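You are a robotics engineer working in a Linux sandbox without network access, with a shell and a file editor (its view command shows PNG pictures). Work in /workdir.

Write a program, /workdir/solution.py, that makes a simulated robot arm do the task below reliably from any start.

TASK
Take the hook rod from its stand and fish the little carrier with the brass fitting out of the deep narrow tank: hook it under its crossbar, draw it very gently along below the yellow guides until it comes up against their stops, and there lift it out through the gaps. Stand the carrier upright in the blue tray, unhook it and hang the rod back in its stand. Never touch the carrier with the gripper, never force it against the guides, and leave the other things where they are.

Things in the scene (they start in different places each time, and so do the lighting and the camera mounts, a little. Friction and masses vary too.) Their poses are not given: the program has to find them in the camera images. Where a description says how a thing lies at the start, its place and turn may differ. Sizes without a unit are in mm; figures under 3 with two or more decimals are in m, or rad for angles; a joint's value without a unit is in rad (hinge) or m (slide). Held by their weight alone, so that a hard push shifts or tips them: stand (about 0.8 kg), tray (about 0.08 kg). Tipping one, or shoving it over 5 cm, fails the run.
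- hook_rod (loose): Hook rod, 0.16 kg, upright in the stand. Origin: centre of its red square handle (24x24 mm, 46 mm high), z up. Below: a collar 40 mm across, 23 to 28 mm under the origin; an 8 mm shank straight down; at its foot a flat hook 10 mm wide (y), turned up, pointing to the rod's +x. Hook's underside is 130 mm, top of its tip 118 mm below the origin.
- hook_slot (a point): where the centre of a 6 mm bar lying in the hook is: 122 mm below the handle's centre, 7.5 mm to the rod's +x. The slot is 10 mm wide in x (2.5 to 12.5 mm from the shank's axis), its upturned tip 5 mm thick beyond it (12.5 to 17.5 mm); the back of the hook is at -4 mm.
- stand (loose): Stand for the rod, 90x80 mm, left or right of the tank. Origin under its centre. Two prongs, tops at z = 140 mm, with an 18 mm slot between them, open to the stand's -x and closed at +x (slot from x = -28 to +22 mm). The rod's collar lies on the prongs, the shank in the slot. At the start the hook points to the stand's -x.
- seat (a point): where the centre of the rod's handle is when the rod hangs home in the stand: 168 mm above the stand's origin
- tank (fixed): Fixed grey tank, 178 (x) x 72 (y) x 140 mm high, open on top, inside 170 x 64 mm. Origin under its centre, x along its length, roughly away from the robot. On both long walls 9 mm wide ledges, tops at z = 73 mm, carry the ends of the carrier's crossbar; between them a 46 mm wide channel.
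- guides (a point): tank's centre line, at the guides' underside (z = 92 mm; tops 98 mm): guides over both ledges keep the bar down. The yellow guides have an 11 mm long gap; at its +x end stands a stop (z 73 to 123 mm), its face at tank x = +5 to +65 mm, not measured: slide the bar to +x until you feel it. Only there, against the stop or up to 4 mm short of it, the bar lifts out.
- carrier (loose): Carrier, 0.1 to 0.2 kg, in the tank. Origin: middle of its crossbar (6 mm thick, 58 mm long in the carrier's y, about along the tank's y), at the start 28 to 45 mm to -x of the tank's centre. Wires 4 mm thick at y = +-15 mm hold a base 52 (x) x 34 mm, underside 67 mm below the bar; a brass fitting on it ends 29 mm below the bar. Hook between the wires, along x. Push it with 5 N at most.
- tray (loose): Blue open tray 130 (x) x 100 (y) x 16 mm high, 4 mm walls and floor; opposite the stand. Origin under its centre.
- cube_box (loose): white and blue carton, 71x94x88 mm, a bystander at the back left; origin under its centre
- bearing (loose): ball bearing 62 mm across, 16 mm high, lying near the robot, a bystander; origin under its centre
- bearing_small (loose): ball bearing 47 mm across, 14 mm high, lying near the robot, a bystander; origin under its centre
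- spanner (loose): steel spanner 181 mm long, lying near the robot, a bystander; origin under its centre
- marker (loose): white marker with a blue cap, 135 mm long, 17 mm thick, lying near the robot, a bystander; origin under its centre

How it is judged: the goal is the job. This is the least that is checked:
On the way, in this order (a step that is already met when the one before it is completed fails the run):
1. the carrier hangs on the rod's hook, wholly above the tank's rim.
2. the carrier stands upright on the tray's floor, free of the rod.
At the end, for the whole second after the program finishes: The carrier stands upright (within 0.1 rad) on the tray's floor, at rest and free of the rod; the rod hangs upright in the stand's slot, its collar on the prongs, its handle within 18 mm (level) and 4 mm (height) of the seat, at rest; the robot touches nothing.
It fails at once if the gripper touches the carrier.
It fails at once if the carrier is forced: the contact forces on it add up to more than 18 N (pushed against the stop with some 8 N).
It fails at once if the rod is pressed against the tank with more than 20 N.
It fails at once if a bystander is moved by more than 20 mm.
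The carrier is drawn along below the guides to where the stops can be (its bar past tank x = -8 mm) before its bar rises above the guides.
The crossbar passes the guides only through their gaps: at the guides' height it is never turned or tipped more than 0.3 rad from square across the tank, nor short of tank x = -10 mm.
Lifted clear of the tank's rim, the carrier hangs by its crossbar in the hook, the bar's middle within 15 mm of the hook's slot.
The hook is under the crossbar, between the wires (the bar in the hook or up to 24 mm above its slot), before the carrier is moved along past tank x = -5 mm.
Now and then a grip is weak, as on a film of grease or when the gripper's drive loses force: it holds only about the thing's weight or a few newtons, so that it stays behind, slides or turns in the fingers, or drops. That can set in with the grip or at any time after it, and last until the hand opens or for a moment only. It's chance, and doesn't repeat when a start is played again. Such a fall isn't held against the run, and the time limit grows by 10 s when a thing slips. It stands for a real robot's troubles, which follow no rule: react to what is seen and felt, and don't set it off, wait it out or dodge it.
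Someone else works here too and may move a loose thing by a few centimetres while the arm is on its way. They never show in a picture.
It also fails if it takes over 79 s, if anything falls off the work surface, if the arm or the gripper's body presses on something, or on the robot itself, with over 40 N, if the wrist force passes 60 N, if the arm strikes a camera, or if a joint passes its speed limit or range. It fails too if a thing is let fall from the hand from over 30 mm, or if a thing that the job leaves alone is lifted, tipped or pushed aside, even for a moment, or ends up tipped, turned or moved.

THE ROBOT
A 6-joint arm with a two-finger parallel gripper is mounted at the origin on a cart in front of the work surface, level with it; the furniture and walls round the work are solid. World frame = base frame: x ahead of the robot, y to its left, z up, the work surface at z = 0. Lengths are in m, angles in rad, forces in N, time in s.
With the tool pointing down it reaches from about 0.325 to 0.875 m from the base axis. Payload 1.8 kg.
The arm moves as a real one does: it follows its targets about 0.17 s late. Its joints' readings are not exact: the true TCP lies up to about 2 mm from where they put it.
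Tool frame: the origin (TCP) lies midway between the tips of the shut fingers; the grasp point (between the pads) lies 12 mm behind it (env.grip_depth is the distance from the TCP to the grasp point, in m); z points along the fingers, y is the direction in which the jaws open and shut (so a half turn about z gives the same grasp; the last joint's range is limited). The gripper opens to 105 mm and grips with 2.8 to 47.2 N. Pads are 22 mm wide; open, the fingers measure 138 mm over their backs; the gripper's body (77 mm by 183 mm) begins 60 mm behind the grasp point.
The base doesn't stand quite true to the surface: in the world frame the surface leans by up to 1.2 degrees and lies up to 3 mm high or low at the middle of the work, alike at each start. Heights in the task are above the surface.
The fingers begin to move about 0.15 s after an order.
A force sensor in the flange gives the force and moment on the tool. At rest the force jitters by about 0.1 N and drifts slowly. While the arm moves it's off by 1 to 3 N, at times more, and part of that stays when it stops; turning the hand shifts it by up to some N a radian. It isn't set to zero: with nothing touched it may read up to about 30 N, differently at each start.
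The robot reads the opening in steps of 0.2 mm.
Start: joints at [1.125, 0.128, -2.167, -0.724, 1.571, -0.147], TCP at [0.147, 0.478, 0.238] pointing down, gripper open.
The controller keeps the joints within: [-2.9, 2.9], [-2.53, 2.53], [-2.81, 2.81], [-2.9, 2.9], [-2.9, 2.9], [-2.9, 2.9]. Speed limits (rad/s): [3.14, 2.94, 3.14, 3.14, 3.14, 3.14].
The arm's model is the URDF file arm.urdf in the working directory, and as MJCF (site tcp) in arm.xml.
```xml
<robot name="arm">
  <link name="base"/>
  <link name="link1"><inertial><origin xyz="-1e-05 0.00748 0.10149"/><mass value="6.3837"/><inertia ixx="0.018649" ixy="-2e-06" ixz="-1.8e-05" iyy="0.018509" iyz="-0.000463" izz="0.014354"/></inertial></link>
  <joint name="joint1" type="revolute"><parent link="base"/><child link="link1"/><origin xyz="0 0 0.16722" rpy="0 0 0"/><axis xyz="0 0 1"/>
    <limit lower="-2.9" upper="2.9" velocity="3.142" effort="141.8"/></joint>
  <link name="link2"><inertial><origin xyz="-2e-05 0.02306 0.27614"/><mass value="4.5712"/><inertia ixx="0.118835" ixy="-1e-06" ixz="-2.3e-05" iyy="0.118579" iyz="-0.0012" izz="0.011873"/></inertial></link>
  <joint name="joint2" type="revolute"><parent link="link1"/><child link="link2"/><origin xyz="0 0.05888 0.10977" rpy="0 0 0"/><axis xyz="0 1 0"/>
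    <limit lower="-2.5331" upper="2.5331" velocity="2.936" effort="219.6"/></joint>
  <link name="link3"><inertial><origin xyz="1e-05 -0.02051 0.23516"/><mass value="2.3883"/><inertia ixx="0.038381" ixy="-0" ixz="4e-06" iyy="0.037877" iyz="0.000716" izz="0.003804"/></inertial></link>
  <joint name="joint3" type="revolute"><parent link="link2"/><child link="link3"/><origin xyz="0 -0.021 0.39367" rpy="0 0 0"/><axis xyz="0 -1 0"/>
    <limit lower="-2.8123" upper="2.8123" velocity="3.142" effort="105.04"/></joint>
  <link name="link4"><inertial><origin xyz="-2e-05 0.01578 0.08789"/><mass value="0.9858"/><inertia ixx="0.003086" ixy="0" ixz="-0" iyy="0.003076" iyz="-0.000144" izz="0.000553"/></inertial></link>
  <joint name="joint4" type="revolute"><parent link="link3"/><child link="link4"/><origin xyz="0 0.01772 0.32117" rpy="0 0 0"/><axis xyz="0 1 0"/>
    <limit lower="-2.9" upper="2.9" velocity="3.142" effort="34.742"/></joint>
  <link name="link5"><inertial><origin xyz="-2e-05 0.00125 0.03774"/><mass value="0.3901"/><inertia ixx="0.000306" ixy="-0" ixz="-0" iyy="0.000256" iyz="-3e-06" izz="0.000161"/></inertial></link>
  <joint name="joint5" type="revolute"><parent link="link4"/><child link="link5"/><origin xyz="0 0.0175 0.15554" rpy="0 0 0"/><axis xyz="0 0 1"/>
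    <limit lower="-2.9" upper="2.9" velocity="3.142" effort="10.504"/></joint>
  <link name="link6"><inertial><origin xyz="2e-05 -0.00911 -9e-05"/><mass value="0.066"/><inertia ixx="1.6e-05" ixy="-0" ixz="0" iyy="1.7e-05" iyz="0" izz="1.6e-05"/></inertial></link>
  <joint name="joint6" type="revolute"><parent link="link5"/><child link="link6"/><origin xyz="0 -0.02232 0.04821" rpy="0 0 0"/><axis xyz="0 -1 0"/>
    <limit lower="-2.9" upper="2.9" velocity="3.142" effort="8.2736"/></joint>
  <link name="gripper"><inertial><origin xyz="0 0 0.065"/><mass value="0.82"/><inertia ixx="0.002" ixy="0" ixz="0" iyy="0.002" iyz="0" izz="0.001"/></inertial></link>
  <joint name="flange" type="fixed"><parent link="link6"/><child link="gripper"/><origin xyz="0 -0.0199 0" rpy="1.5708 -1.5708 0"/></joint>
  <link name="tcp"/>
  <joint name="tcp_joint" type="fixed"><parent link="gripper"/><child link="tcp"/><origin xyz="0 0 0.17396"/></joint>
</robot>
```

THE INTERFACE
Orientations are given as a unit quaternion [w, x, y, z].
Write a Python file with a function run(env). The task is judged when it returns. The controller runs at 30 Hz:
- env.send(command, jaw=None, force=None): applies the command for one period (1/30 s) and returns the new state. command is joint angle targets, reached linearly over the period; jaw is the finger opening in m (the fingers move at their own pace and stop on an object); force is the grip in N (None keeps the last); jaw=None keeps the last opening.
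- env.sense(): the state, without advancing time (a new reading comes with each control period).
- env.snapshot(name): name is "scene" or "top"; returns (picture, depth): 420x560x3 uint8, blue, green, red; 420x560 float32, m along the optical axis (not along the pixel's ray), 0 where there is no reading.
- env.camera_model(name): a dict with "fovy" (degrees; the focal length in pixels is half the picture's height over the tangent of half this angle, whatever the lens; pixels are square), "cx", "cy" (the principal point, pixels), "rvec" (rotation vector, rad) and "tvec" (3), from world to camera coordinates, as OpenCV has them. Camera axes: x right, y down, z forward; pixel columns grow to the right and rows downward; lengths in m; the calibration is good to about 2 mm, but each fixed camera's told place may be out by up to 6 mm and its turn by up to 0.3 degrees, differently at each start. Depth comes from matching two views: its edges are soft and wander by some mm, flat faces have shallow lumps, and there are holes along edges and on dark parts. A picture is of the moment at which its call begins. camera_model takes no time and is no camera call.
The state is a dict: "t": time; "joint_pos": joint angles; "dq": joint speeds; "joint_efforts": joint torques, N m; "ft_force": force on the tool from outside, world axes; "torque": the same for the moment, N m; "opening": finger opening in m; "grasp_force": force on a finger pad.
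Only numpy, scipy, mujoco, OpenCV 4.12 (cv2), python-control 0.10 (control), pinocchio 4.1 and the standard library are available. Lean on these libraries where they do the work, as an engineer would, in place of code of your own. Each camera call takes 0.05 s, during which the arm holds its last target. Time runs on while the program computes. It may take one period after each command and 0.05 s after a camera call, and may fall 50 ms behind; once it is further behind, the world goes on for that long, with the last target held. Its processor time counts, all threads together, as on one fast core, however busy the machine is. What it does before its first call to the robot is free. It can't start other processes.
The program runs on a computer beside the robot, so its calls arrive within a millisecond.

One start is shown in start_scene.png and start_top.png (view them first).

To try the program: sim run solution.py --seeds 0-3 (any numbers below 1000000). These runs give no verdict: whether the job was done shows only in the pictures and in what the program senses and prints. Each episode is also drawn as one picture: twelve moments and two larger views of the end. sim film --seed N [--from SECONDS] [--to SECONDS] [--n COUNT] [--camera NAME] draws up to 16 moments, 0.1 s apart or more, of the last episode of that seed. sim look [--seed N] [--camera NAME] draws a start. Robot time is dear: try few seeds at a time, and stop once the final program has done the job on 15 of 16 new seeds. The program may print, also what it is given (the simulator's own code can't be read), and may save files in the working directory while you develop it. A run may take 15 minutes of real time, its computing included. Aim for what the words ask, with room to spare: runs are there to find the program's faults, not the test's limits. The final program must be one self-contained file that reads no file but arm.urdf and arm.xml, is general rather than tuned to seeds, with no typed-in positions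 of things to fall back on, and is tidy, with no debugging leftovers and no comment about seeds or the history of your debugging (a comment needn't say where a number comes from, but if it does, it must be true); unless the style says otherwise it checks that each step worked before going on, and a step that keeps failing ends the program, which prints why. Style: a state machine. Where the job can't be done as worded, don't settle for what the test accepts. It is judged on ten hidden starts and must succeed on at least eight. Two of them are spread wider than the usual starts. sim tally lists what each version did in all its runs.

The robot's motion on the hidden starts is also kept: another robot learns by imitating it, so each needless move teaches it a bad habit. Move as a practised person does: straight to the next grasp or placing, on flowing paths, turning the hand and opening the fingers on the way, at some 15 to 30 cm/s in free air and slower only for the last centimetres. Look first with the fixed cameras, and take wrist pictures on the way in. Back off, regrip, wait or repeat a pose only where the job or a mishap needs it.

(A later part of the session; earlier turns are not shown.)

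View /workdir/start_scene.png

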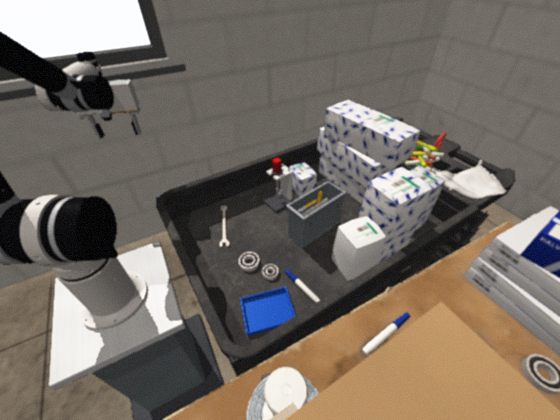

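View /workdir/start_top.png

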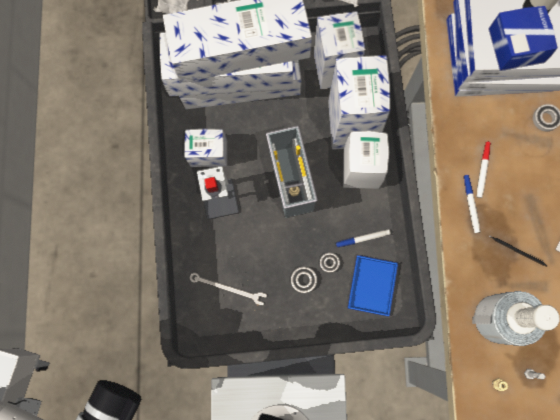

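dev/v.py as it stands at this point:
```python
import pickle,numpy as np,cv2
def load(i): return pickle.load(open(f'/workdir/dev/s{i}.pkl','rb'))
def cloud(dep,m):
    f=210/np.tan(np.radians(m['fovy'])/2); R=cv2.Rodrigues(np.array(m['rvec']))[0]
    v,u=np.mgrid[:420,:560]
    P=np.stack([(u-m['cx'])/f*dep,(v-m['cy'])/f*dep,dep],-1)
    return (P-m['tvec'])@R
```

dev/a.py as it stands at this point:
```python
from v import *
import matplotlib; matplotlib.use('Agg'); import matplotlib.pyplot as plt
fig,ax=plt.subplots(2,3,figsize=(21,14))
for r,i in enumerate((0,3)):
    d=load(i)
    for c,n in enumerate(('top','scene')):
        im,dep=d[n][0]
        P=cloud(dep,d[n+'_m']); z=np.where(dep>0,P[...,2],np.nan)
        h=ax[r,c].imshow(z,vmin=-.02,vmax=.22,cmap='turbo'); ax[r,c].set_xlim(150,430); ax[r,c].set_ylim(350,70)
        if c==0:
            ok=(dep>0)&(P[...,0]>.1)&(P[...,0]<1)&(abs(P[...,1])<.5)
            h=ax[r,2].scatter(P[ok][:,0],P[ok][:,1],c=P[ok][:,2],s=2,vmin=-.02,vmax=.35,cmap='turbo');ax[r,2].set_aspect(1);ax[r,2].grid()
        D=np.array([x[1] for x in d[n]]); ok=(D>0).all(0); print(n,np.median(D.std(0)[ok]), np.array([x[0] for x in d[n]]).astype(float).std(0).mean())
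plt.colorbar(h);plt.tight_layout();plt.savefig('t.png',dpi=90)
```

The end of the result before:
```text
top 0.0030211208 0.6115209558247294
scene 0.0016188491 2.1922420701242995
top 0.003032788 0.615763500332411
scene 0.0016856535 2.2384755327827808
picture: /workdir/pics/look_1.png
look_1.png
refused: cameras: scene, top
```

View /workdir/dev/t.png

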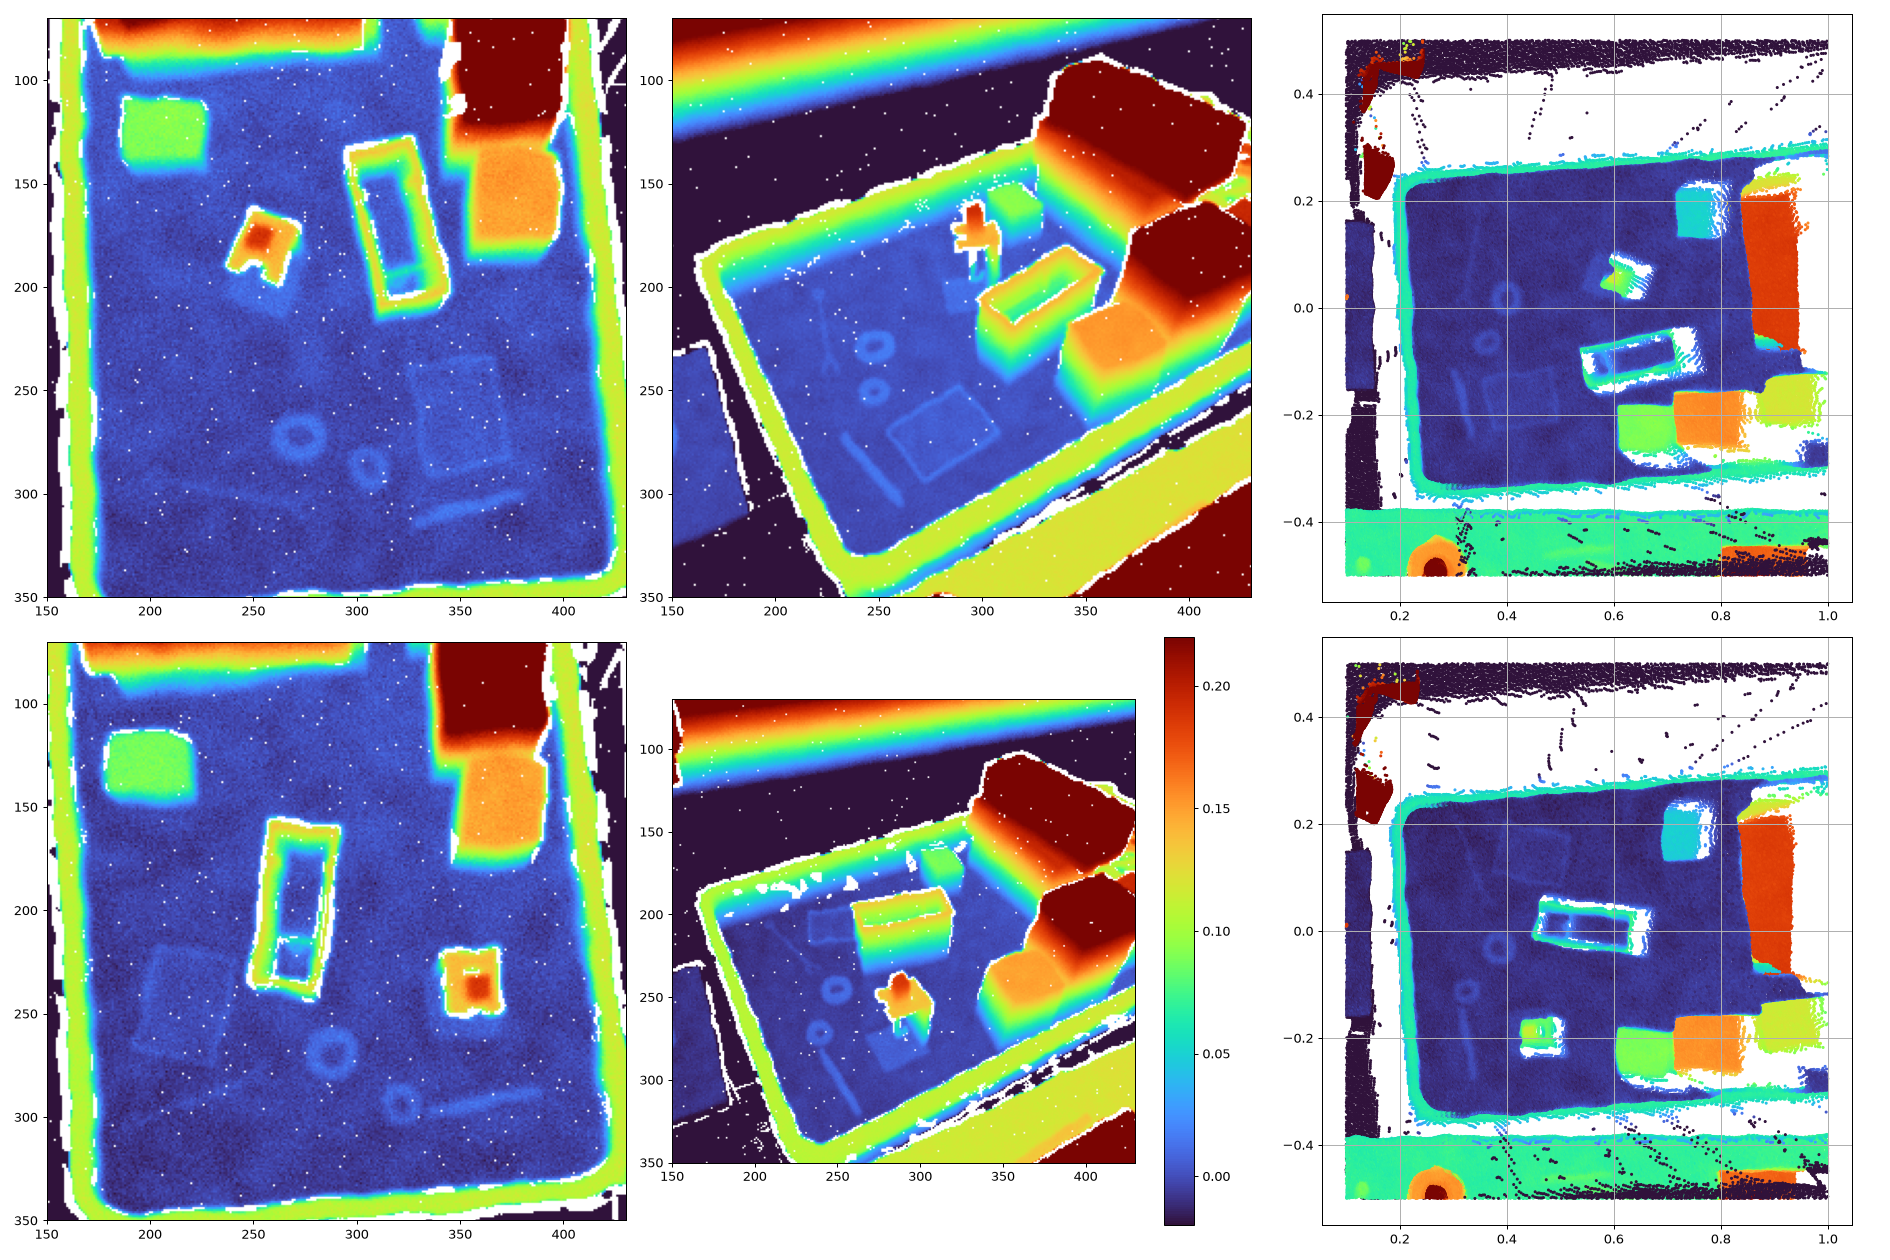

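```bash
cd /workdir/dev; cat > a.py <<'E'
from v import *
rows=[[],[],[],[]]
tk=[(320,170),(242,158),(279,164),(271,198),(304,172),(286,163)]
for i in range(6):
    d=load(i)
    for r,n in enumerate(('top','scene')):
        im=np.mean([x[0] for x in d[n]],0).astype(np.uint8)
        P=cloud(d[n][0][1],d[n+'_m'])
        f=im.astype(int); red=(f[...,2]>2*f[...,1]+20)&(f[...,2]>2*f[...,0]+20)&(P[...,0]<.8)&(abs(P[...,1])<.3)&(P[...,2]>.13)
        v,u=np.argwhere(red).mean(0).astype(int)
        rows[r].append(cv2.resize(im[v-14:v+(36),u-20:u+20],None,fx=8,fy=8,interpolation=cv2.INTER_NEAREST))
        if r==0:
            u,v=tk[i]; rows[2].append(cv2.resize(im[v-48:v+48,u-32:u+32],None,fx=5,fy=5,interpolation=cv2.INTER_NEAREST))
cv2.imwrite('t.png',np.vstack([np.hstack(r) for r in rows[:3]]))
E
python a.py
```

View /workdir/dev/t.png

View /workdir/pics/look_1.png

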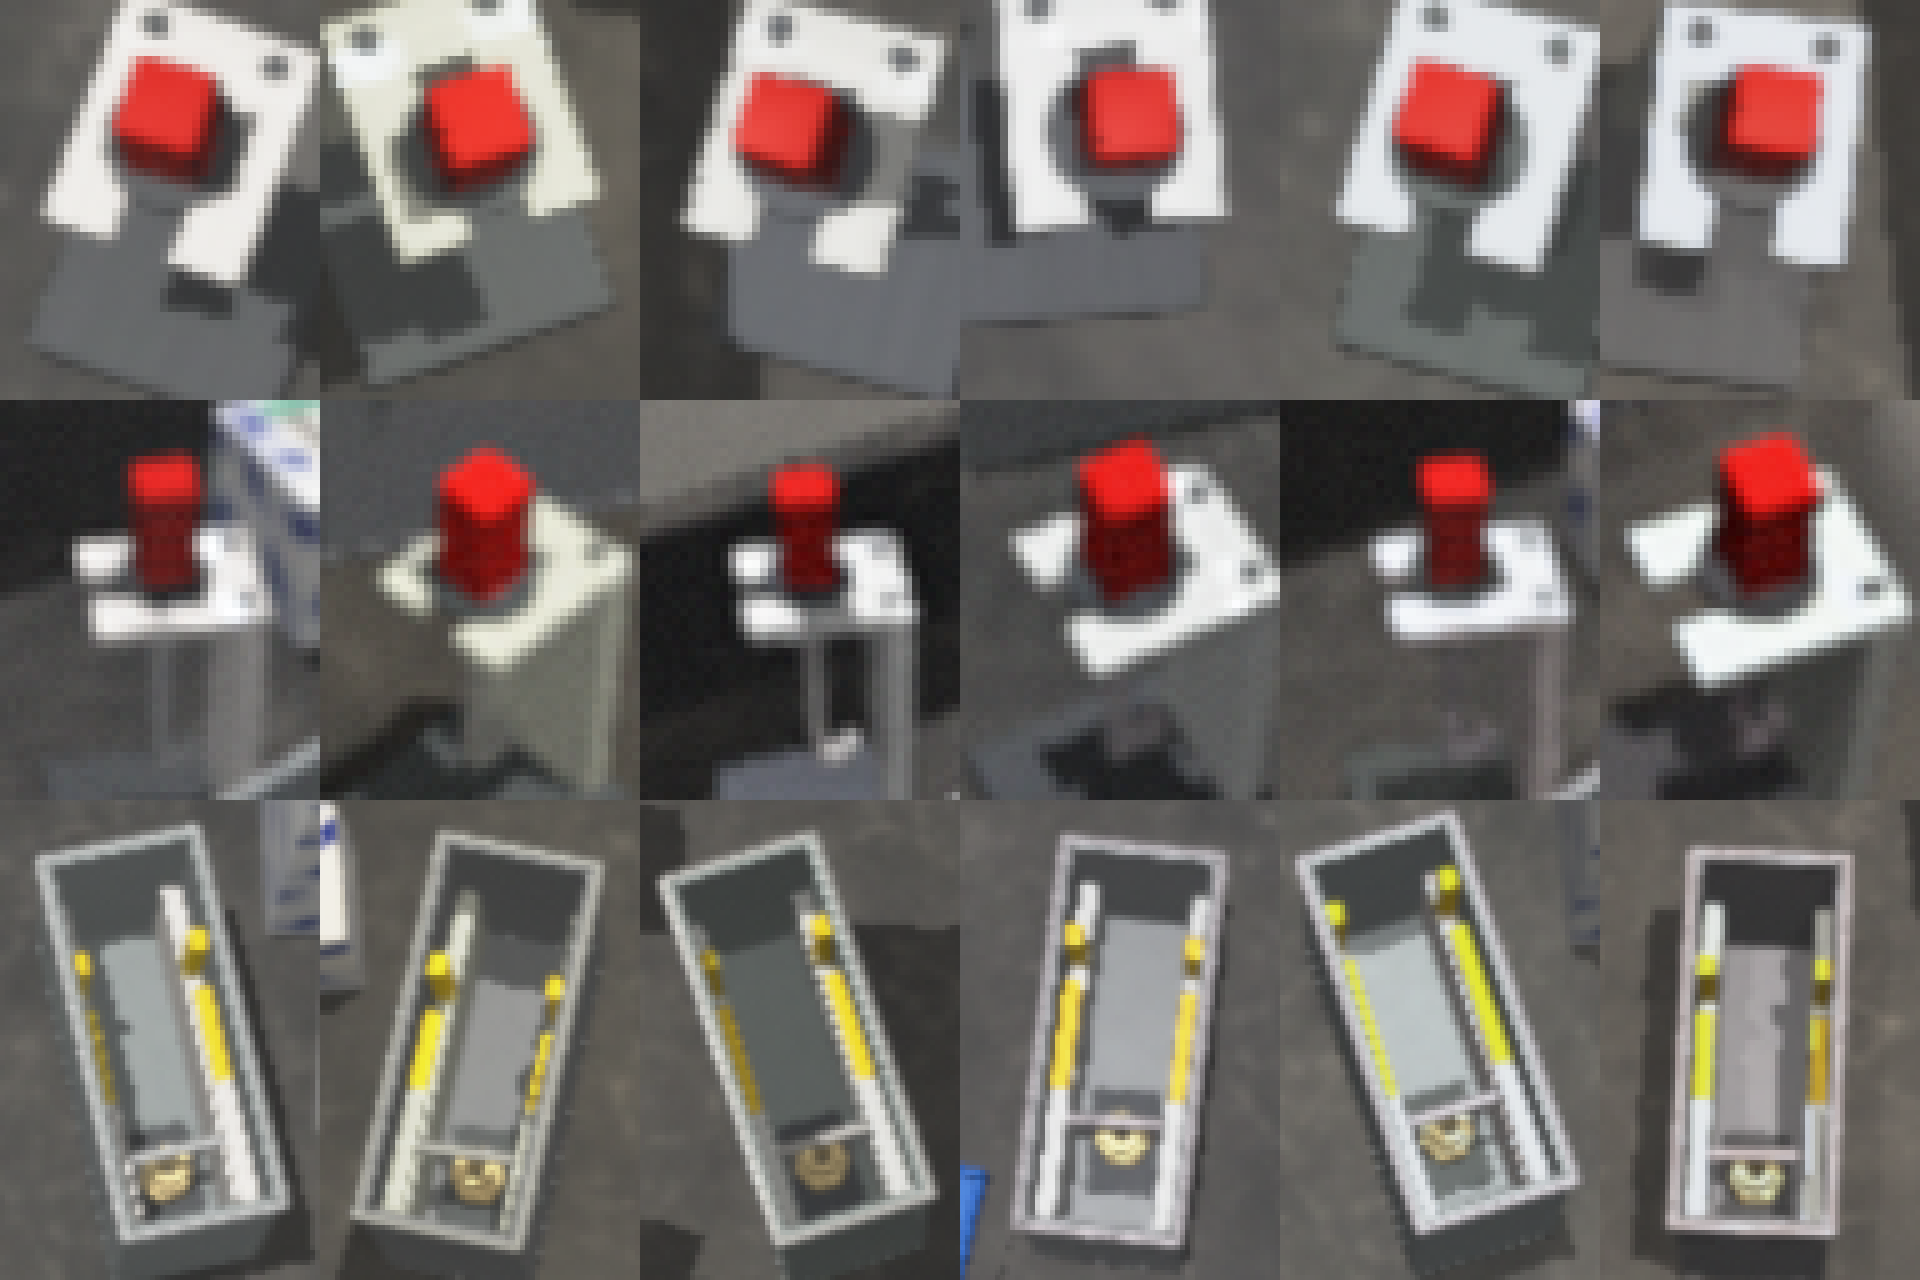

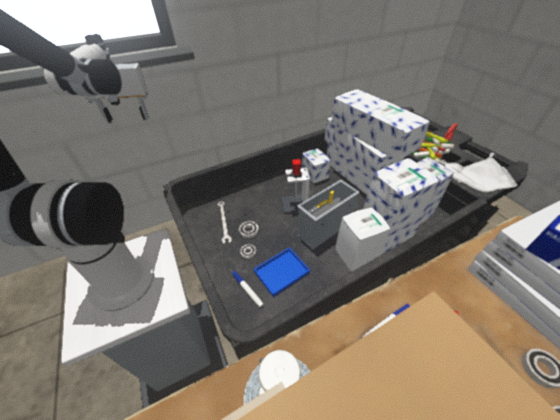

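```bash
cd /workdir/dev; cat > a.py <<'E'
from v import *
import mujoco
np.set_printoptions(precision=4,suppress=True)
m=mujoco.MjModel.from_xml_path('../arm.xml');D=mujoco.MjData(m);D.qpos[:]=load(0)['s']['joint_pos'];mujoco.mj_forward(m,D);print(D.site_xpos,D.site_xmat.reshape(3,3),D.xpos)
import matplotlib; matplotlib.use('Agg'); import matplotlib.pyplot as plt
fig,ax=plt.subplots(2,6,figsize=(24,9))
for i in range(6):
    d=load(i)
    for r,n in enumerate(('top','scene')):
        dep=np.median([x[1] for x in d[n]],0); im=d[n][0][0].astype(int)
        P=cloud(dep,d[n+'_m']); ok=(dep>0)&(P[...,0]>.26)&(P[...,0]<.85)&(abs(P[...,1])<.3)
        Q=P[ok&(abs(P[...,2])<.03)]; A=np.c_[Q[:,0]-.55,Q[:,1],np.ones(len(Q))]; k=np.ones(len(Q),bool)
        for th in (.012,.008,.005,.004,.004,.004):
            c=np.linalg.lstsq(A[k],Q[k,2],rcond=None)[0]; e=Q[:,2]-A@c; k=abs(e)<th
        ax[r,i].scatter(Q[:,0],Q[:,1],c=e,s=4,vmin=-.005,vmax=.005,cmap='RdBu')
        red=ok&(im[...,2]>150)&(im[...,2]>2.2*im[...,1])&(P[...,2]>.13)
        red=cv2.erode(red.astype(np.uint8),np.ones((3,3)))>0
        H=P[red].mean(0)
        print(i,n,c,e[k].std(),H,H[2]-c@[H[0]-.55,H[1],1])
plt.tight_layout();plt.savefig('t.png',dpi=80)
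E
python a.py
```

View /workdir/dev/t.png

```text
[[0.1469 0.4773 0.2376]] [[ 0.2944  0.9557 -0.0009]
 [ 0.9557 -0.2944 -0.0019]
 [-0.0021 -0.0003 -1.    ]] [[ 0.      0.      0.    ]
 [ 0.      0.      0.1672]
 [-0.0531  0.0254  0.277 ]
 [-0.0124  0.062   0.6674]
 [ 0.0751  0.2863  0.4542]
 [ 0.1264  0.4342  0.4539]
 [ 0.1471  0.4777  0.4314]
 [ 0.1471  0.4777  0.4115]]
0 top [ 0.0106 -0.0029 -0.0001] 0.0019266083796125727 [0.5922 0.0547 0.1872] 0.18704438943839408
0 scene [0.0091 0.0022 0.0025] 0.001476490072850737 [0.585  0.0502 0.192 ] 0.18904599144208503
1 top [ 0.0106  0.0025 -0.0064] 0.0019203386172011588 [ 0.5143 -0.1016  0.1801] 0.1871431232591219
1 scene [ 0.0132  0.0026 -0.0044] 0.001302298060938322 [ 0.5204 -0.1124  0.1859] 0.1909738458898745
2 top [ 0.0144 -0.002   0.0024] 0.001959212804129672 [0.53   0.1526 0.1888] 0.18701487171835018
2 scene [ 0.0136  0.0033 -0.0047] 0.0014523603103021375 [0.5225 0.1548 0.1866] 0.19118587319014196
3 top [ 0.0109 -0.0059 -0.0026] 0.0019473443812279667 [ 0.4396 -0.1865  0.1847] 0.18745929769379815
3 scene [ 0.0139 -0.0032 -0.0029] 0.0014130485272040767 [ 0.4378 -0.184   0.1862] 0.18998989436072392
4 top [ 0.0096 -0.0029 -0.0133] 0.0019315216858136418 [0.5633 0.0637 0.1758] 0.18913819104071836
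4 scene [ 0.0117 -0.0042  0.0006] 0.0015175605824160792 [0.558  0.0576 0.1904] 0.18992759732177955
5 top [ 0.0106 -0.0011 -0.002 ] 0.0019270468708800354 [ 0.5117 -0.2351  0.1836] 0.1857073275686025
5 scene [ 0.0115 -0.0033 -0.0039] 0.0013414673742748603 [ 0.5134 -0.2391  0.1881] 0.19165049412161558
```

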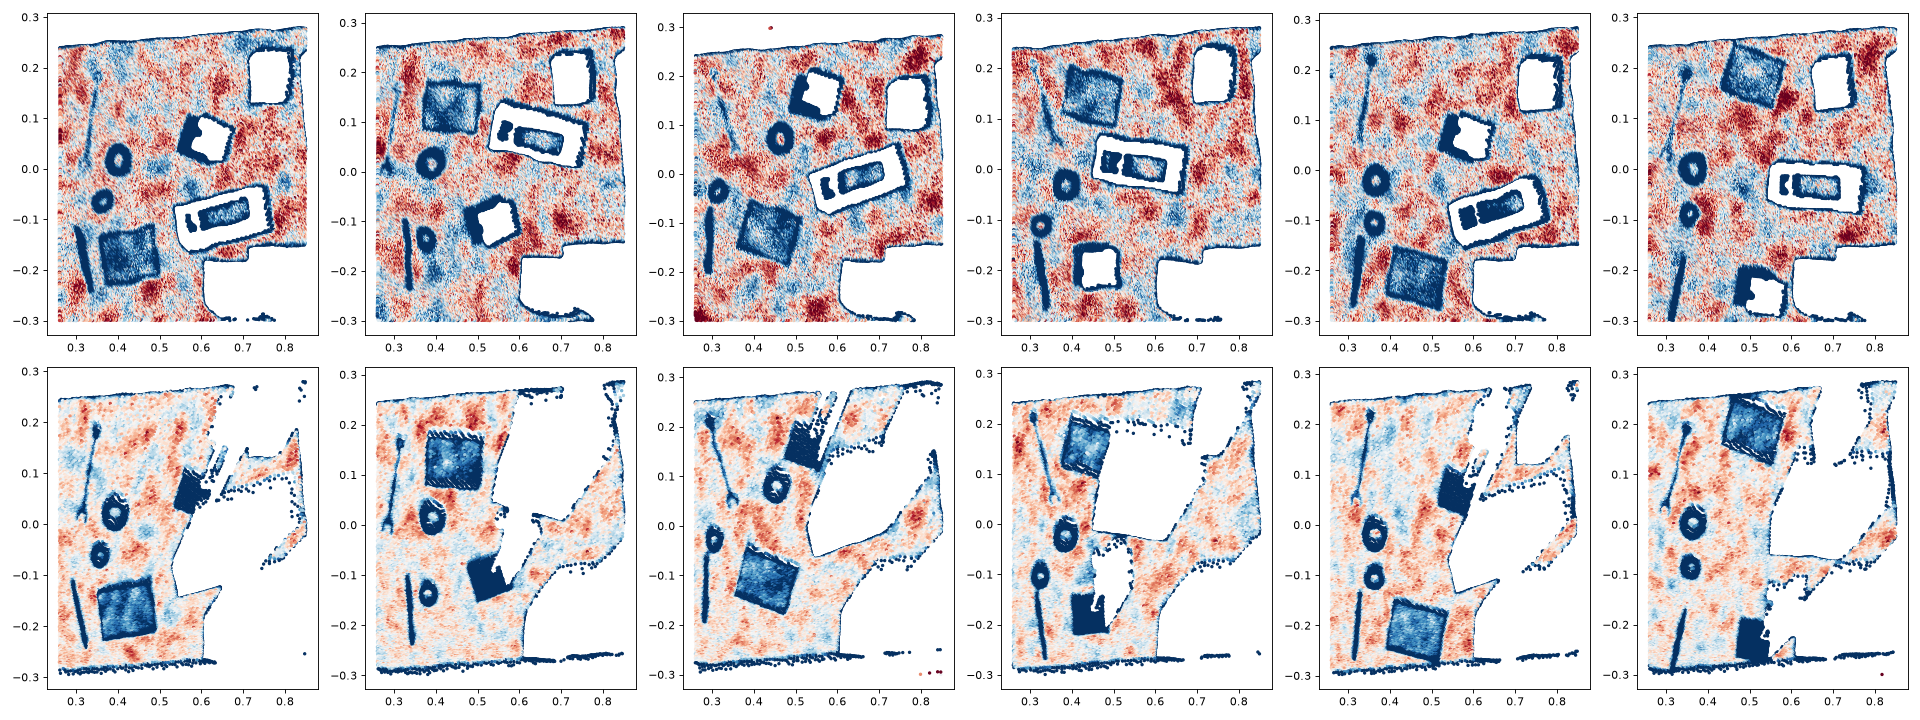

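```bash
cd /workdir/dev; cat > per.py <<'E'
import cv2
import mujoco
import numpy as np
from scipy.spatial.transform import Rotation

cv2.setNumThreads(1)

REACH = (0.25, 0.88)
HANDLE_SIDE, HANDLE_HALF = 0.024, 0.023
SEAT_Z, PRONG_Z = 0.168, 0.140
RIM_Z, BAR_Z, STOP_TOP_Z = 0.140, 0.076, 0.123
TRAY_Z = 0.016

def place(pose, x=0.0, y=0.0, z=0.0):
    """The point (x, y, z) of a thing whose pose on the surface is (x, y, yaw)."""
    c, s = np.cos(pose[2]), np.sin(pose[2])
    return np.stack(np.broadcast_arrays(pose[0] + c * x - s * y, pose[1] + s * x + c * y, z), -1)


class Camera:
    def __init__(self, model):
        focal = 210 / np.tan(np.radians(model["fovy"]) / 2)
        self.K = np.array([[focal, 0, model["cx"]], [0, focal, model["cy"]], [0, 0, 1]])
        self.R = Rotation.from_rotvec(np.ravel(model["rvec"])).as_matrix()
        self.t = np.ravel(model["tvec"]).astype(float)
        v, u = np.mgrid[:420, :560]
        self.rays = (np.stack([u, v, np.ones_like(u)], -1) @ np.linalg.inv(self.K).T).astype(np.float32)

    def rebase(self, R, t):
        """Change to coordinates p, where the old ones are R p + t."""
        self.R, self.t = self.R @ R, self.R @ t + self.t

    @property
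    def centre(self):
        return -self.R.T @ self.t

    def project(self, points):
        P = self.K @ np.c_[self.R, self.t]
        return cv2.perspectiveTransform(points.reshape(1, -1, 3).astype(np.float32), P).reshape(*points.shape[:-1], 2)

    def cloud(self, depth):
        points = cv2.transform(self.rays * depth[..., None], np.c_[self.R.T, self.centre])
        points[depth <= 0] = np.nan
        return points


class Picture:
    def __init__(self, camera, colour, depth):
        self.camera, self.depth = camera, depth
        self.b, self.g, self.r = cv2.split(colour.astype(np.float32))
        self.locate()

    def locate(self):
        self.points = self.camera.cloud(self.depth)
        self.height = np.nan_to_num(self.points[..., 2])

    def light(self):
        return np.log(cv2.min(cv2.min(self.b, self.g), self.r) + 20)

    def red(self):
        return (self.r - cv2.max(self.g, self.b)) / 100

    def blue(self):
        return (self.b - self.r) / (self.b + 20) * 2

    def yellow(self):
        return (cv2.min(self.r, self.g) - self.b) / (self.r + 20)

    def within_reach(self, low, high):
        x, y, z = np.moveaxis(self.points, -1, 0)
        radius = np.hypot(x, y)
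        return (x > REACH[0]) & (radius < REACH[1]) & (z > low) & (z < high)

    def masked(self, feature, above):
        hidden = cv2.dilate(self.height, np.ones((5, 5), np.uint8)) > above
        return np.where(hidden, np.float32(np.nan), feature)

    def sample(self, feature, points):
        uv = self.camera.project(points)
        return cv2.remap(feature, uv, None, cv2.INTER_LINEAR, borderMode=cv2.BORDER_REPLICATE)

def fit_plane(picture):
    points = picture.points[picture.within_reach(-0.035, 0.035)][::5].astype(float)
    A = np.c_[points[:, :2], np.ones(len(points))]
    keep = np.ones(len(points), bool)
    for band in (0.015, 0.008, 0.005, 0.004, 0.004):
        plane = np.linalg.lstsq(A[keep], points[keep, 2], rcond=None)[0]
        keep = np.abs(points[:, 2] - A @ plane) < band
    return plane

def plane_frame(plane, middle):
    R = Rotation.from_rotvec([plane[1], -plane[0], 0]).as_matrix()
    return R, np.r_[middle, plane @ np.r_[middle, 1]] - R @ np.r_[middle, 0]

def outline(corners, z, inside, outside, spacing, closed=True):
    corners = np.array(corners, float)
    pairs = []
    for a, b in zip(corners, np.roll(corners, -1, 0) if closed else corners[1:]):
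        length = np.linalg.norm(b - a)
        normal = np.array([b[1] - a[1], a[0] - b[0]]) / length
        n = max(2, round(length / spacing))
        for s in np.linspace(0.003, length - 0.003, n):
            p = a + (b - a) * s / length
            pairs.append([[*(p - inside * normal), z], [*(p + outside * normal), z]])
    return np.array(pairs)

def rectangle(x, y):
    return [(-x / 2, -y / 2), (x / 2, -y / 2), (x / 2, y / 2), (-x / 2, y / 2)]

def match(layers, pairs, guess, span, step, levels=1):
    pose, span, step = np.array(guess, float), np.array(span, float), np.array(step, float)
    for _ in range(levels):
        axes = [np.arange(-round(s / d), round(s / d) + 1) * d for s, d in zip(span[[0, 0, 1]], step[[0, 0, 1]])]
        shifts = np.stack(np.meshgrid(*axes, indexing="ij"), -1).reshape(-1, 3)
        poses = (pose + shifts).astype(np.float32)
        points = place(poses.T[..., None], *pairs.reshape(-1, 3).T.astype(np.float32))
        score = 0
        for picture, feature in layers:
            values = picture.sample(feature, points)
            score = score + np.nan_to_num(np.tanh(values[:, 0::2] - values[:, 1::2])).mean(1)
        best = np.argmax(score)
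        pose, span, step = pose + shifts[best], step, step / 2
    return pose, float(score[best])
E
cat > a.py <<'E'
from v import load
from per import *
import time
np.set_printoptions(precision=4,suppress=True)
def ortho(p,f,pose,z,xs,ys):
    X,Y=np.meshgrid(xs,ys)
    return p.sample(f,place(pose,X,Y,z))
rows=[];rows2=[]
for i in range(6):
    d=load(i);P={}
    for n in ('top','scene'):
        c=Camera(d[n+'_m']); t=time.time(); p=Picture(c,*d[n][0]); t1=time.time()-t; pl=fit_plane(p); c.rebase(*plane_frame(pl,[.55,0])); p.locate();P[n]=p
    p=P['top']
    red=(p.red()>.8)&p.within_reach(.16,.21); g=np.r_[np.median(p.points[red],0)[:2],0]
    Y=(p.yellow()>.4)&p.within_reach(.03,.14); gt=np.r_[np.median(p.points[Y],0)[:2],0]
    t=time.time()
    ring=np.r_[outline(rectangle(.174,.068),.14,0.002,.02,.02),outline(rectangle(.174,.068),.14,0.002,-.03,.02)]
    gt,sc=match([(p,cv2.blur(p.height,(3,3))*10)],ring,gt,(.064,.9),(.008,.1),3)
    print('coarse',gt,sc,time.time()-t,t1)
    for n in P:
        p=P[n];t=time.time()
        rim=np.r_[outline(rectangle(.174,.068),.14,0,.005,.01),outline(rectangle(.174,.068),.14,0,-.005,.01)]
        tk,sc=match([(p,p.light())],rim,gt,(.016,.1),(.002,.025),4)
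        h,sh=match([(p,p.red())],outline(rectangle(.024,.024),.191,.002,.002,.004),g,(.016,.75),(.002,.15),4)
        pl,sp=match([(p,p.light())],outline([(-.028,-.029),(.038,-.029),(.038,.029),(-.028,.029)],.14,.002,.002,.006),h,(.01,.2),(.002,.04),4)
        print(i,n,tk,round(sc,2),h,round(sh,2),pl,round(sp,2),h[:2]-tk[:2],time.time()-t)
        col=cv2.merge([p.b,p.g,p.r])
        if n=='top':
            a=ortho(p,col,[*h[:2],pl[2]],.14,np.arange(-50,50,.25)/1e3,np.arange(50,-50,-.25)/1e3); a[::40,::4]=(0,255,0);a[::4,::40]=(0,255,0); rows.append(a)
            for z in (.079,.123):
                a=ortho(p,col,tk,z,np.arange(-100,100,1/3)/1e3,np.arange(40,-40,-1/3)/1e3); a[::30,::4]=(0,255,0);a[::4,::30]=(0,255,0); rows2.append(a)
cv2.imwrite('t.png',np.vstack([np.hstack(rows[:3]),np.hstack(rows[3:])]+[np.hstack(rows2[2*k:2*k+2]) for k in range(6)]))
E
python a.py
```

View /workdir/dev/t.png

```text
coarse [ 0.6206 -0.091   0.2   ] 0.665095329284668 0.04215693473815918 0.006049394607543945
0 top [ 0.6256 -0.093   0.2188] 0.33 [ 0.5938  0.0538 -0.2812] 0.78 [ 0.595   0.0526 -0.3463] 0.42 [-0.0318  0.1468] 0.04358172416687012
0 scene [ 0.6194 -0.0945  0.2188] 0.21 [ 0.5888  0.0531 -0.4312] 0.56 [ 0.582   0.0538 -0.3112] 0.23 [-0.0306  0.1476] 0.03823447227478027
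coarse [ 0.613   0.0651 -0.225 ] 0.6471425890922546 0.02006363868713379 0.00469517707824707
1 top [ 0.617   0.0654 -0.2219] 0.28 [ 0.5163 -0.1009  0.3   ] 0.84 [ 0.5248 -0.0996  0.315 ] 0.41 [-0.1007 -0.1663] 0.030165910720825195
1 scene [ 0.6232  0.0566 -0.2125] 0.15 [ 0.523  -0.1094  0.3   ] 0.69 [ 0.5268 -0.1081  0.3   ] 0.16 [-0.1002 -0.166 ] 0.03224468231201172
coarse [ 0.6182 -0.0142  0.275 ] 0.6110262870788574 0.021817922592163086 0.004486083984375
2 top [ 0.6227 -0.0137  0.2844] 0.37 [ 0.5319  0.1523 -0.3   ] 0.78 [ 0.5351  0.1518 -0.27  ] 0.42 [-0.0909  0.166 ] 0.026946306228637695
2 scene [ 0.6157 -0.0097  0.275 ] 0.2 [ 0.5254  0.1558 -0.4125] 0.57 [ 0.5216  0.1613 -0.2975] 0.26 [-0.0904  0.1655] 0.025811195373535156
coarse [ 0.5408  0.0045 -0.15  ] 0.6387746334075928 0.02045917510986328 0.0044403076171875
3 top [ 0.5398  0.005  -0.1375] 0.28 [ 0.4411 -0.1874  0.0562] 0.81 [ 0.4493 -0.1869  0.0562] 0.45 [-0.0987 -0.1924] 0.03208804130554199
3 scene [ 0.538   0.0078 -0.1094] 0.22 [ 0.4396 -0.1841  0.    ] 0.74 [ 0.4478 -0.1834  0.07  ] 0.28 [-0.0985 -0.1919] 0.03247332572937012
coarse [ 0.6271 -0.0796  0.275 ] 0.6423120498657227 0.015479087829589844 0.0035707950592041016
4 top [ 0.6301 -0.0806  0.2875] 0.34 [ 0.5655  0.0622 -0.3375] 0.83 [ 0.5702  0.0602 -0.2975] 0.4 [-0.0646  0.1428] 0.0265505313873291
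4 scene [ 0.6281 -0.0831  0.2844] 0.25 [ 0.5645  0.0594 -0.2812] 0.61 [ 0.5687  0.0564 -0.3162] 0.22 [-0.0636  0.1425] 0.03250551223754883
coarse [ 0.6275 -0.0334 -0.075 ] 0.6127464771270752 0.01905226707458496 0.004821062088012695
5 top [ 0.6297 -0.0334 -0.0719] 0.33 [ 0.5127 -0.2342 -0.15  ] 0.82 [ 0.5129 -0.2357 -0.17  ] 0.42 [-0.117  -0.2008] 0.03341197967529297
5 scene [ 0.6332 -0.0332 -0.0656] 0.23 [ 0.5169 -0.237  -0.225 ] 0.79 [ 0.5197 -0.2372 -0.16  ] 0.3 [-0.1163 -0.2038] 0.04036068916320801
[ WARN:0@1.566] global loadsave.cpp:1063 imwrite_ Unsupported depth image for selected encoder is fallbacked to CV_8U.
```

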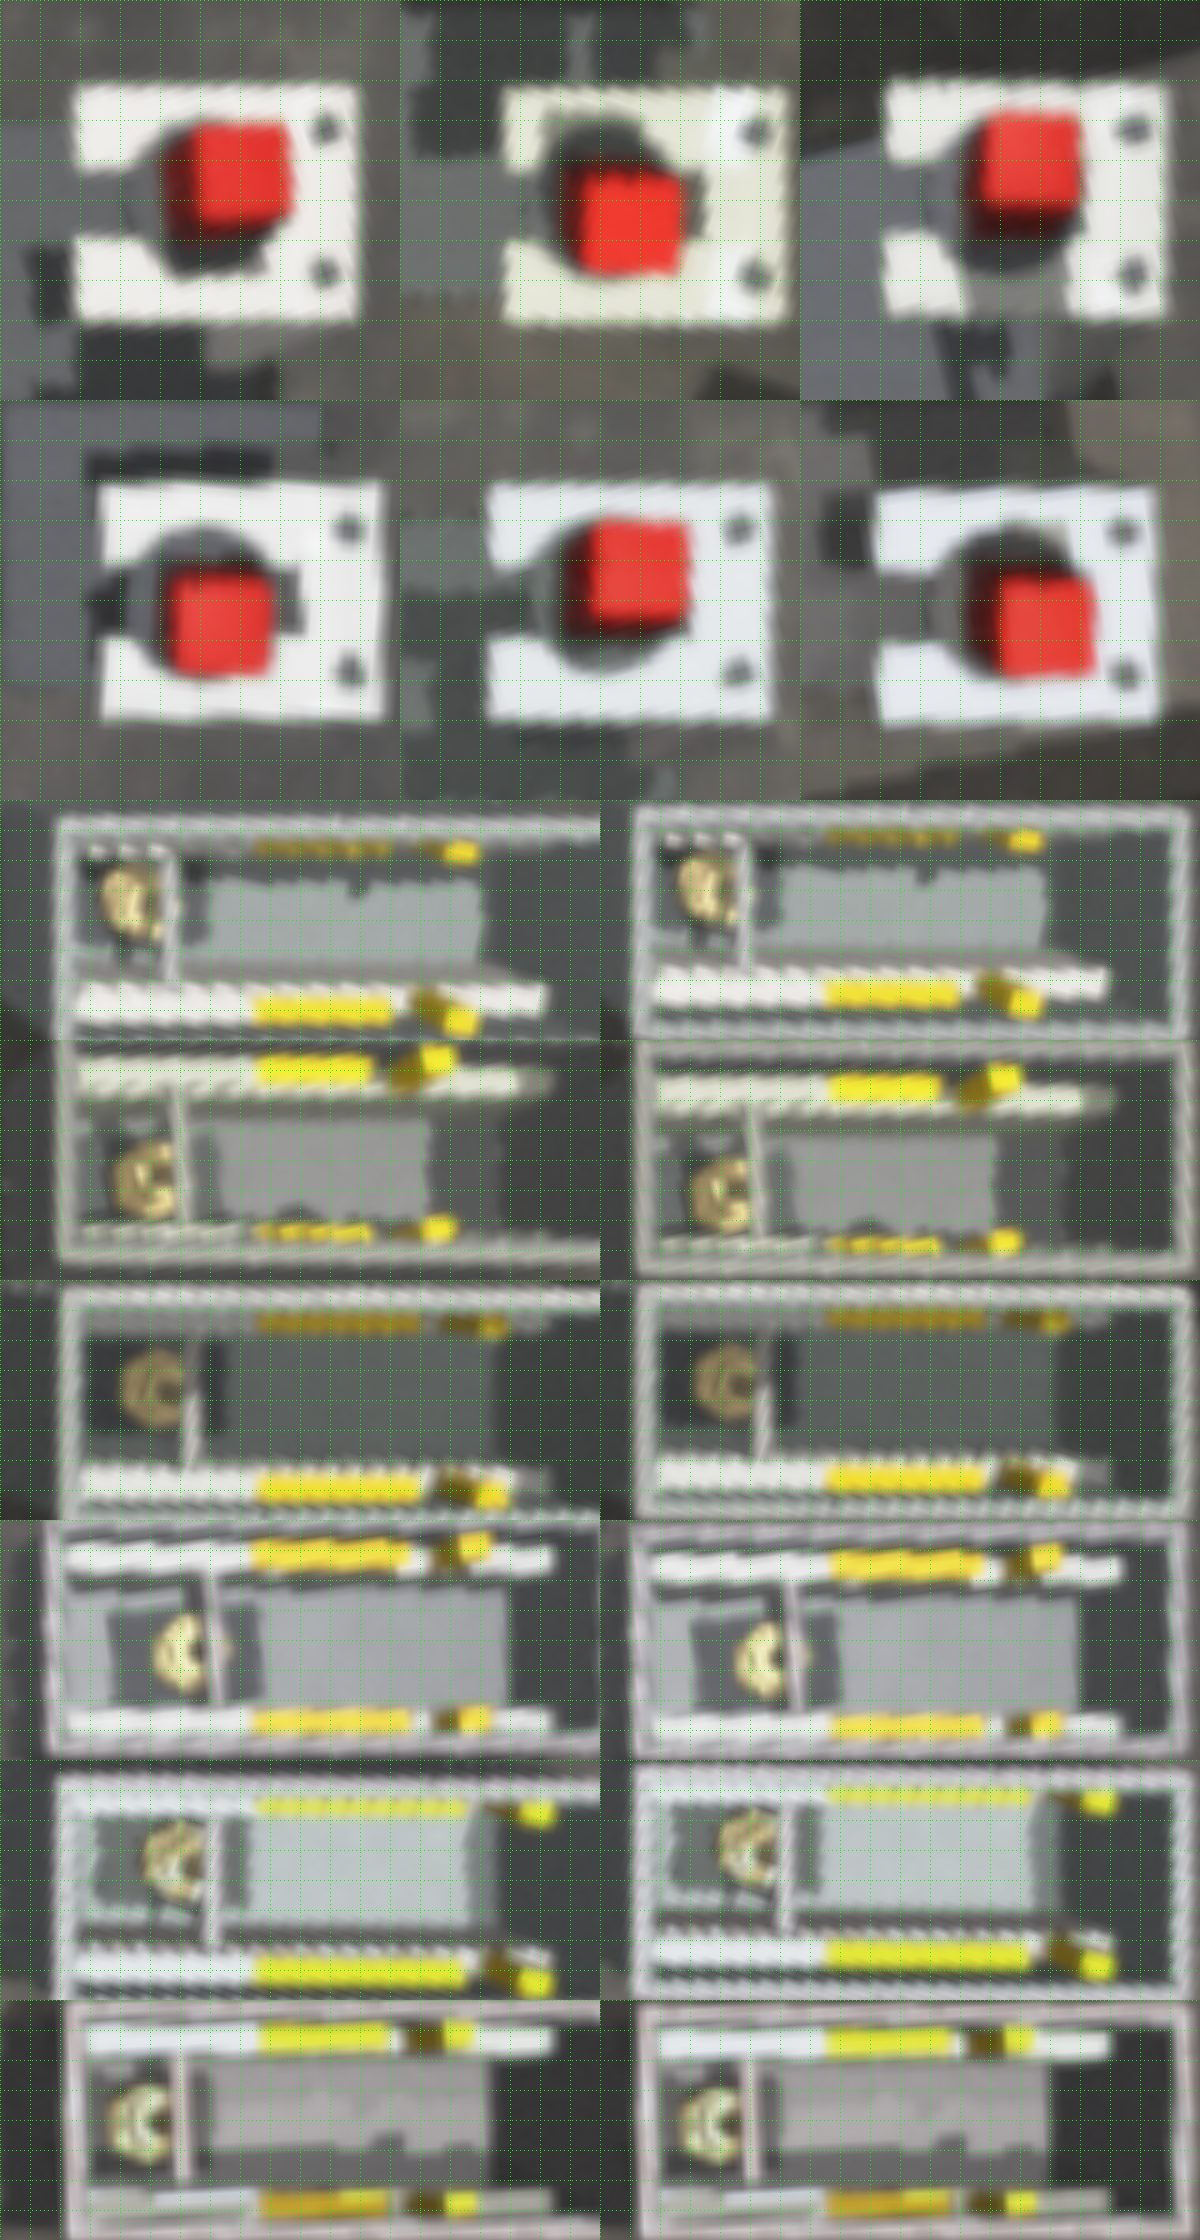

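```bash
cd /workdir/dev; python - <<'E'
s=open('per.py').read()
s=s[:s.index('def match(')]+'''
def match(layers, pairs, guess, span, step, levels=1):
    pose, span, step = np.array(guess, float), np.array(span, float), np.array(step, float)
    probes = pairs.reshape(-1, 3).T.astype(np.float32)
    for _ in range(levels):
        axes = [np.arange(-n, n + 1) * d for n, d in zip(np.round(span / step), step)]
        dx, dy, turn = (a.ravel() for a in np.meshgrid(*axes))
        poses = place(pose, dx, dy, pose[2] + turn)
        points = place(poses.T[..., None].astype(np.float32), *probes)
        score = 0
        for picture, feature in layers:
            values = picture.sample(feature, points)
            score = score + np.nan_to_num(np.tanh(values[:, 0::2] - values[:, 1::2])).mean(1)
        best = np.argmax(score)
        pose, span, step = poses[best], np.minimum(span, 1.5 * step), step / 2
    return pose, float(score[best])

TANK_BULK = np.r_[outline(rectangle(.174,.068),.14,0.002,.02,.02),outline(rectangle(.174,.068),.14,0.002,-.03,.02)]
TANK_RIM = np.r_[outline(rectangle(.174,.068),.14,0,.0045,.008),outline(rectangle(.174,.068),.14,0,-.004,.008)]
HANDLE_TOP = outline(rectangle(.024,.024),.191,.002,.002,.004)
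PLATE = np.r_[outline([(-.028,.009),(-.028,.029)][::-1],.14,.002,.002,.005,False), outline([(-.028,-.009),(-.028,-.029),(.042,-.029),(.042,.029),(-.028,.029)],.14,.002,.002,.005,False)]
BAR = np.array([[(0,y,.078),(s*.006,y,.078)] for y in np.linspace(-.018,.018,13) for s in (-1,1)])
STOP = np.array([p for y in (-.029,-.0275,-.025,.025,.0275,.029) for p in ([(-.014,y,.098),(-.008,y,.098)],[(.007,y,.123),(.013,y,.123)],[(0,y,.085),(-.003,y,.073)])])
'''
open('per.py','w').write(s)
E
cat > a.py <<'E'
from v import load
from per import *
np.set_printoptions(precision=4,suppress=True)
for i in range(6):
  for k in (0,1):
    d=load(i);P={}
    for n in ('top','scene'):
        c=Camera(d[n+'_m']); p=Picture(c,*d[n][k]); pl=fit_plane(p); c.rebase(*plane_frame(pl,[.55,0])); p.locate();P[n]=p
    p=P['top']
    red=(p.red()>.8)&p.within_reach(.16,.21); g=np.r_[np.median(p.points[red],0)[:2],0]
    Y=(p.yellow()>.4)&p.within_reach(.03,.14); gt=np.r_[np.median(p.points[Y],0)[:2],0]
    gt,sc=match([(p,cv2.blur(p.height,(3,3))*10)],TANK_BULK,gt,(.064,.04,.9),(.008,.008,.1),2)
    for n in P:
        p=P[n]
        tk,sc=match([(p,p.light())],TANK_RIM,gt,(.018,.018,.1),(.002,.002,.025),4)
        h,sh=match([(p,p.red())],HANDLE_TOP,g,(.016,.016,.75),(.002,.002,.15),4)
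        pl,sp=match([(p,p.light())],PLATE,h,(.01,.01,.2),(.002,.002,.04),4)
        b,sb=match([(p,p.light())],BAR,place(tk,-.036,0,tk[2]),(.024,0,.15),(.001,1,.05),2)
        st,ss=match([(p,2*p.yellow())],STOP,place(tk,.035,0,tk[2]),(.036,0,0),(.001,1,1),2)
        u=np.array([np.cos(tk[2]),np.sin(tk[2]),0])
        print(i,n[:3],tk,round(sc,2),h[2].round(2),round(sh,2),(pl-h)[:2],pl[2].round(3),round(sp,2),h[:2]-tk[:2],'bar %.4f %.2f %.2f stop %.4f %.2f'%((b-tk)@u,b[2]-tk[2],sb,(st-tk)@u,ss))
E
python a.py
```

```text
0 top [ 0.6252 -0.0928  0.2125] 0.27 -0.28 0.78 [-0.0027  0.0006] -0.351 0.54 [-0.0315  0.1465] bar -0.0430 0.02 0.45 stop 0.0380 0.57
0 sce [ 0.6206 -0.0942  0.2125] 0.16 -0.39 0.56 [-0.0037 -0.0005] -0.324 0.25 [-0.0317  0.1476] bar -0.0490 -0.18 0.13 stop 0.0370 0.24
0 top [ 0.6254 -0.0925  0.2125] 0.26 -0.26 0.78 [-0.0027  0.0005] -0.342 0.54 [-0.032   0.1464] bar -0.0430 0.00 0.45 stop 0.0380 0.56
0 sce [ 0.6204 -0.0946  0.2062] 0.16 -0.43 0.56 [-0.0032  0.0008] -0.316 0.25 [-0.0316  0.1476] bar -0.0500 -0.20 0.13 stop 0.0365 0.26
1 top [ 0.6174  0.0646 -0.2156] 0.24 0.3 0.84 [0.0044 0.0001] 0.315 0.53 [-0.101  -0.1656] bar -0.0400 0.05 0.34 stop 0.0305 0.59
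1 sce [ 0.6238  0.057  -0.2219] 0.11 0.28 0.69 [0.0057 0.0009] 0.206 0.21 [-0.1008 -0.1664] bar -0.0145 0.05 0.03 stop 0.0305 0.23
1 top [ 0.6174  0.0645 -0.2156] 0.24 0.3 0.84 [ 0.0047 -0.0001] 0.32 0.53 [-0.1012 -0.1654] bar -0.0400 0.05 0.34 stop 0.0300 0.58
1 sce [ 0.6234  0.0566 -0.2313] 0.11 0.26 0.68 [0.0057 0.0008] 0.187 0.21 [-0.1003 -0.166 ] bar -0.0445 -0.03 0.04 stop 0.0310 0.23
2 top [ 0.6228 -0.0136  0.2844] 0.31 -0.3 0.78 [-0.0005  0.0009] -0.28 0.54 [-0.0909  0.1656] bar -0.0360 0.00 0.45 stop 0.0465 0.56
2 sce [ 0.6159 -0.0099  0.2625] 0.15 -0.41 0.57 [0.0019 0.0038] -0.292 0.31 [-0.0908  0.1654] bar -0.0460 -0.23 0.15 stop 0.0455 0.22
2 top [ 0.6227 -0.0137  0.2844] 0.31 -0.32 0.77 [-0.0005  0.0009] -0.284 0.54 [-0.0909  0.1656] bar -0.0360 0.00 0.46 stop 0.0465 0.55
2 sce [ 0.6144 -0.0102  0.2781] 0.15 -0.39 0.57 [0.0017 0.0023] -0.294 0.31 [-0.089   0.1666] bar -0.0430 -0.15 0.15 stop 0.0470 0.23
3 top [ 0.5398  0.005  -0.1375] 0.24 0.06 0.81 [0.0035 0.0002] 0.051 0.58 [-0.0988 -0.1923] bar -0.0280 0.05 0.42 stop 0.0445 0.63
3 sce [ 0.538   0.0076 -0.1188] 0.16 0.0 0.74 [0.0047 0.0008] 0.045 0.37 [-0.0984 -0.1917] bar -0.0405 0.05 0.03 stop 0.0475 0.32
3 top [ 0.5394  0.005  -0.1375] 0.24 0.09 0.82 [0.0037 0.0001] 0.054 0.58 [-0.0987 -0.1922] bar -0.0275 0.05 0.42 stop 0.0450 0.63
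3 sce [ 0.5377  0.0068 -0.1188] 0.16 0.0 0.74 [0.0053 0.001 ] 0.045 0.37 [-0.0983 -0.1907] bar -0.0590 -0.05 0.04 stop 0.0475 0.31
4 top [ 0.6299 -0.0805  0.2781] 0.29 -0.32 0.83 [ 0.0005 -0.001 ] -0.299 0.52 [-0.0645  0.1429] bar -0.0290 0.00 0.43 stop 0.0620 0.59
4 sce [ 0.6285 -0.0829  0.2906] 0.19 -0.28 0.61 [ 0.0008 -0.0008] -0.321 0.29 [-0.0641  0.1425] bar -0.0460 -0.07 0.21 stop 0.0640 0.29
4 top [ 0.63   -0.0803  0.2781] 0.29 -0.32 0.83 [ 0.0002 -0.0009] -0.294 0.52 [-0.0645  0.1426] bar -0.0290 0.00 0.43 stop 0.0620 0.58
4 sce [ 0.6294 -0.0828  0.2875] 0.2 -0.24 0.61 [0.0006 0.0003] -0.314 0.28 [-0.0651  0.1412] bar -0.0470 0.00 0.20 stop 0.0630 0.27
5 top [ 0.6297 -0.0335 -0.0781] 0.29 -0.15 0.82 [-0.0032 -0.0008] -0.16 0.55 [-0.1168 -0.201 ] bar -0.0390 0.03 0.50 stop 0.0360 0.60
5 sce [ 0.633  -0.033  -0.0594] 0.17 -0.21 0.79 [-0.0027  0.0005] -0.136 0.39 [-0.116  -0.2042] bar -0.0560 0.23 0.07 stop 0.0380 0.36
5 top [ 0.6298 -0.0335 -0.0781] 0.29 -0.15 0.82 [-0.0032 -0.001 ] -0.155 0.55 [-0.1169 -0.2007] bar -0.0390 0.03 0.50 stop 0.0360 0.60
5 sce [ 0.6331 -0.0328 -0.0594] 0.18 -0.22 0.79 [-0.0027  0.0003] -0.155 0.4 [-0.116  -0.2041] bar -0.0615 -0.05 0.09 stop 0.0380 0.36
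```

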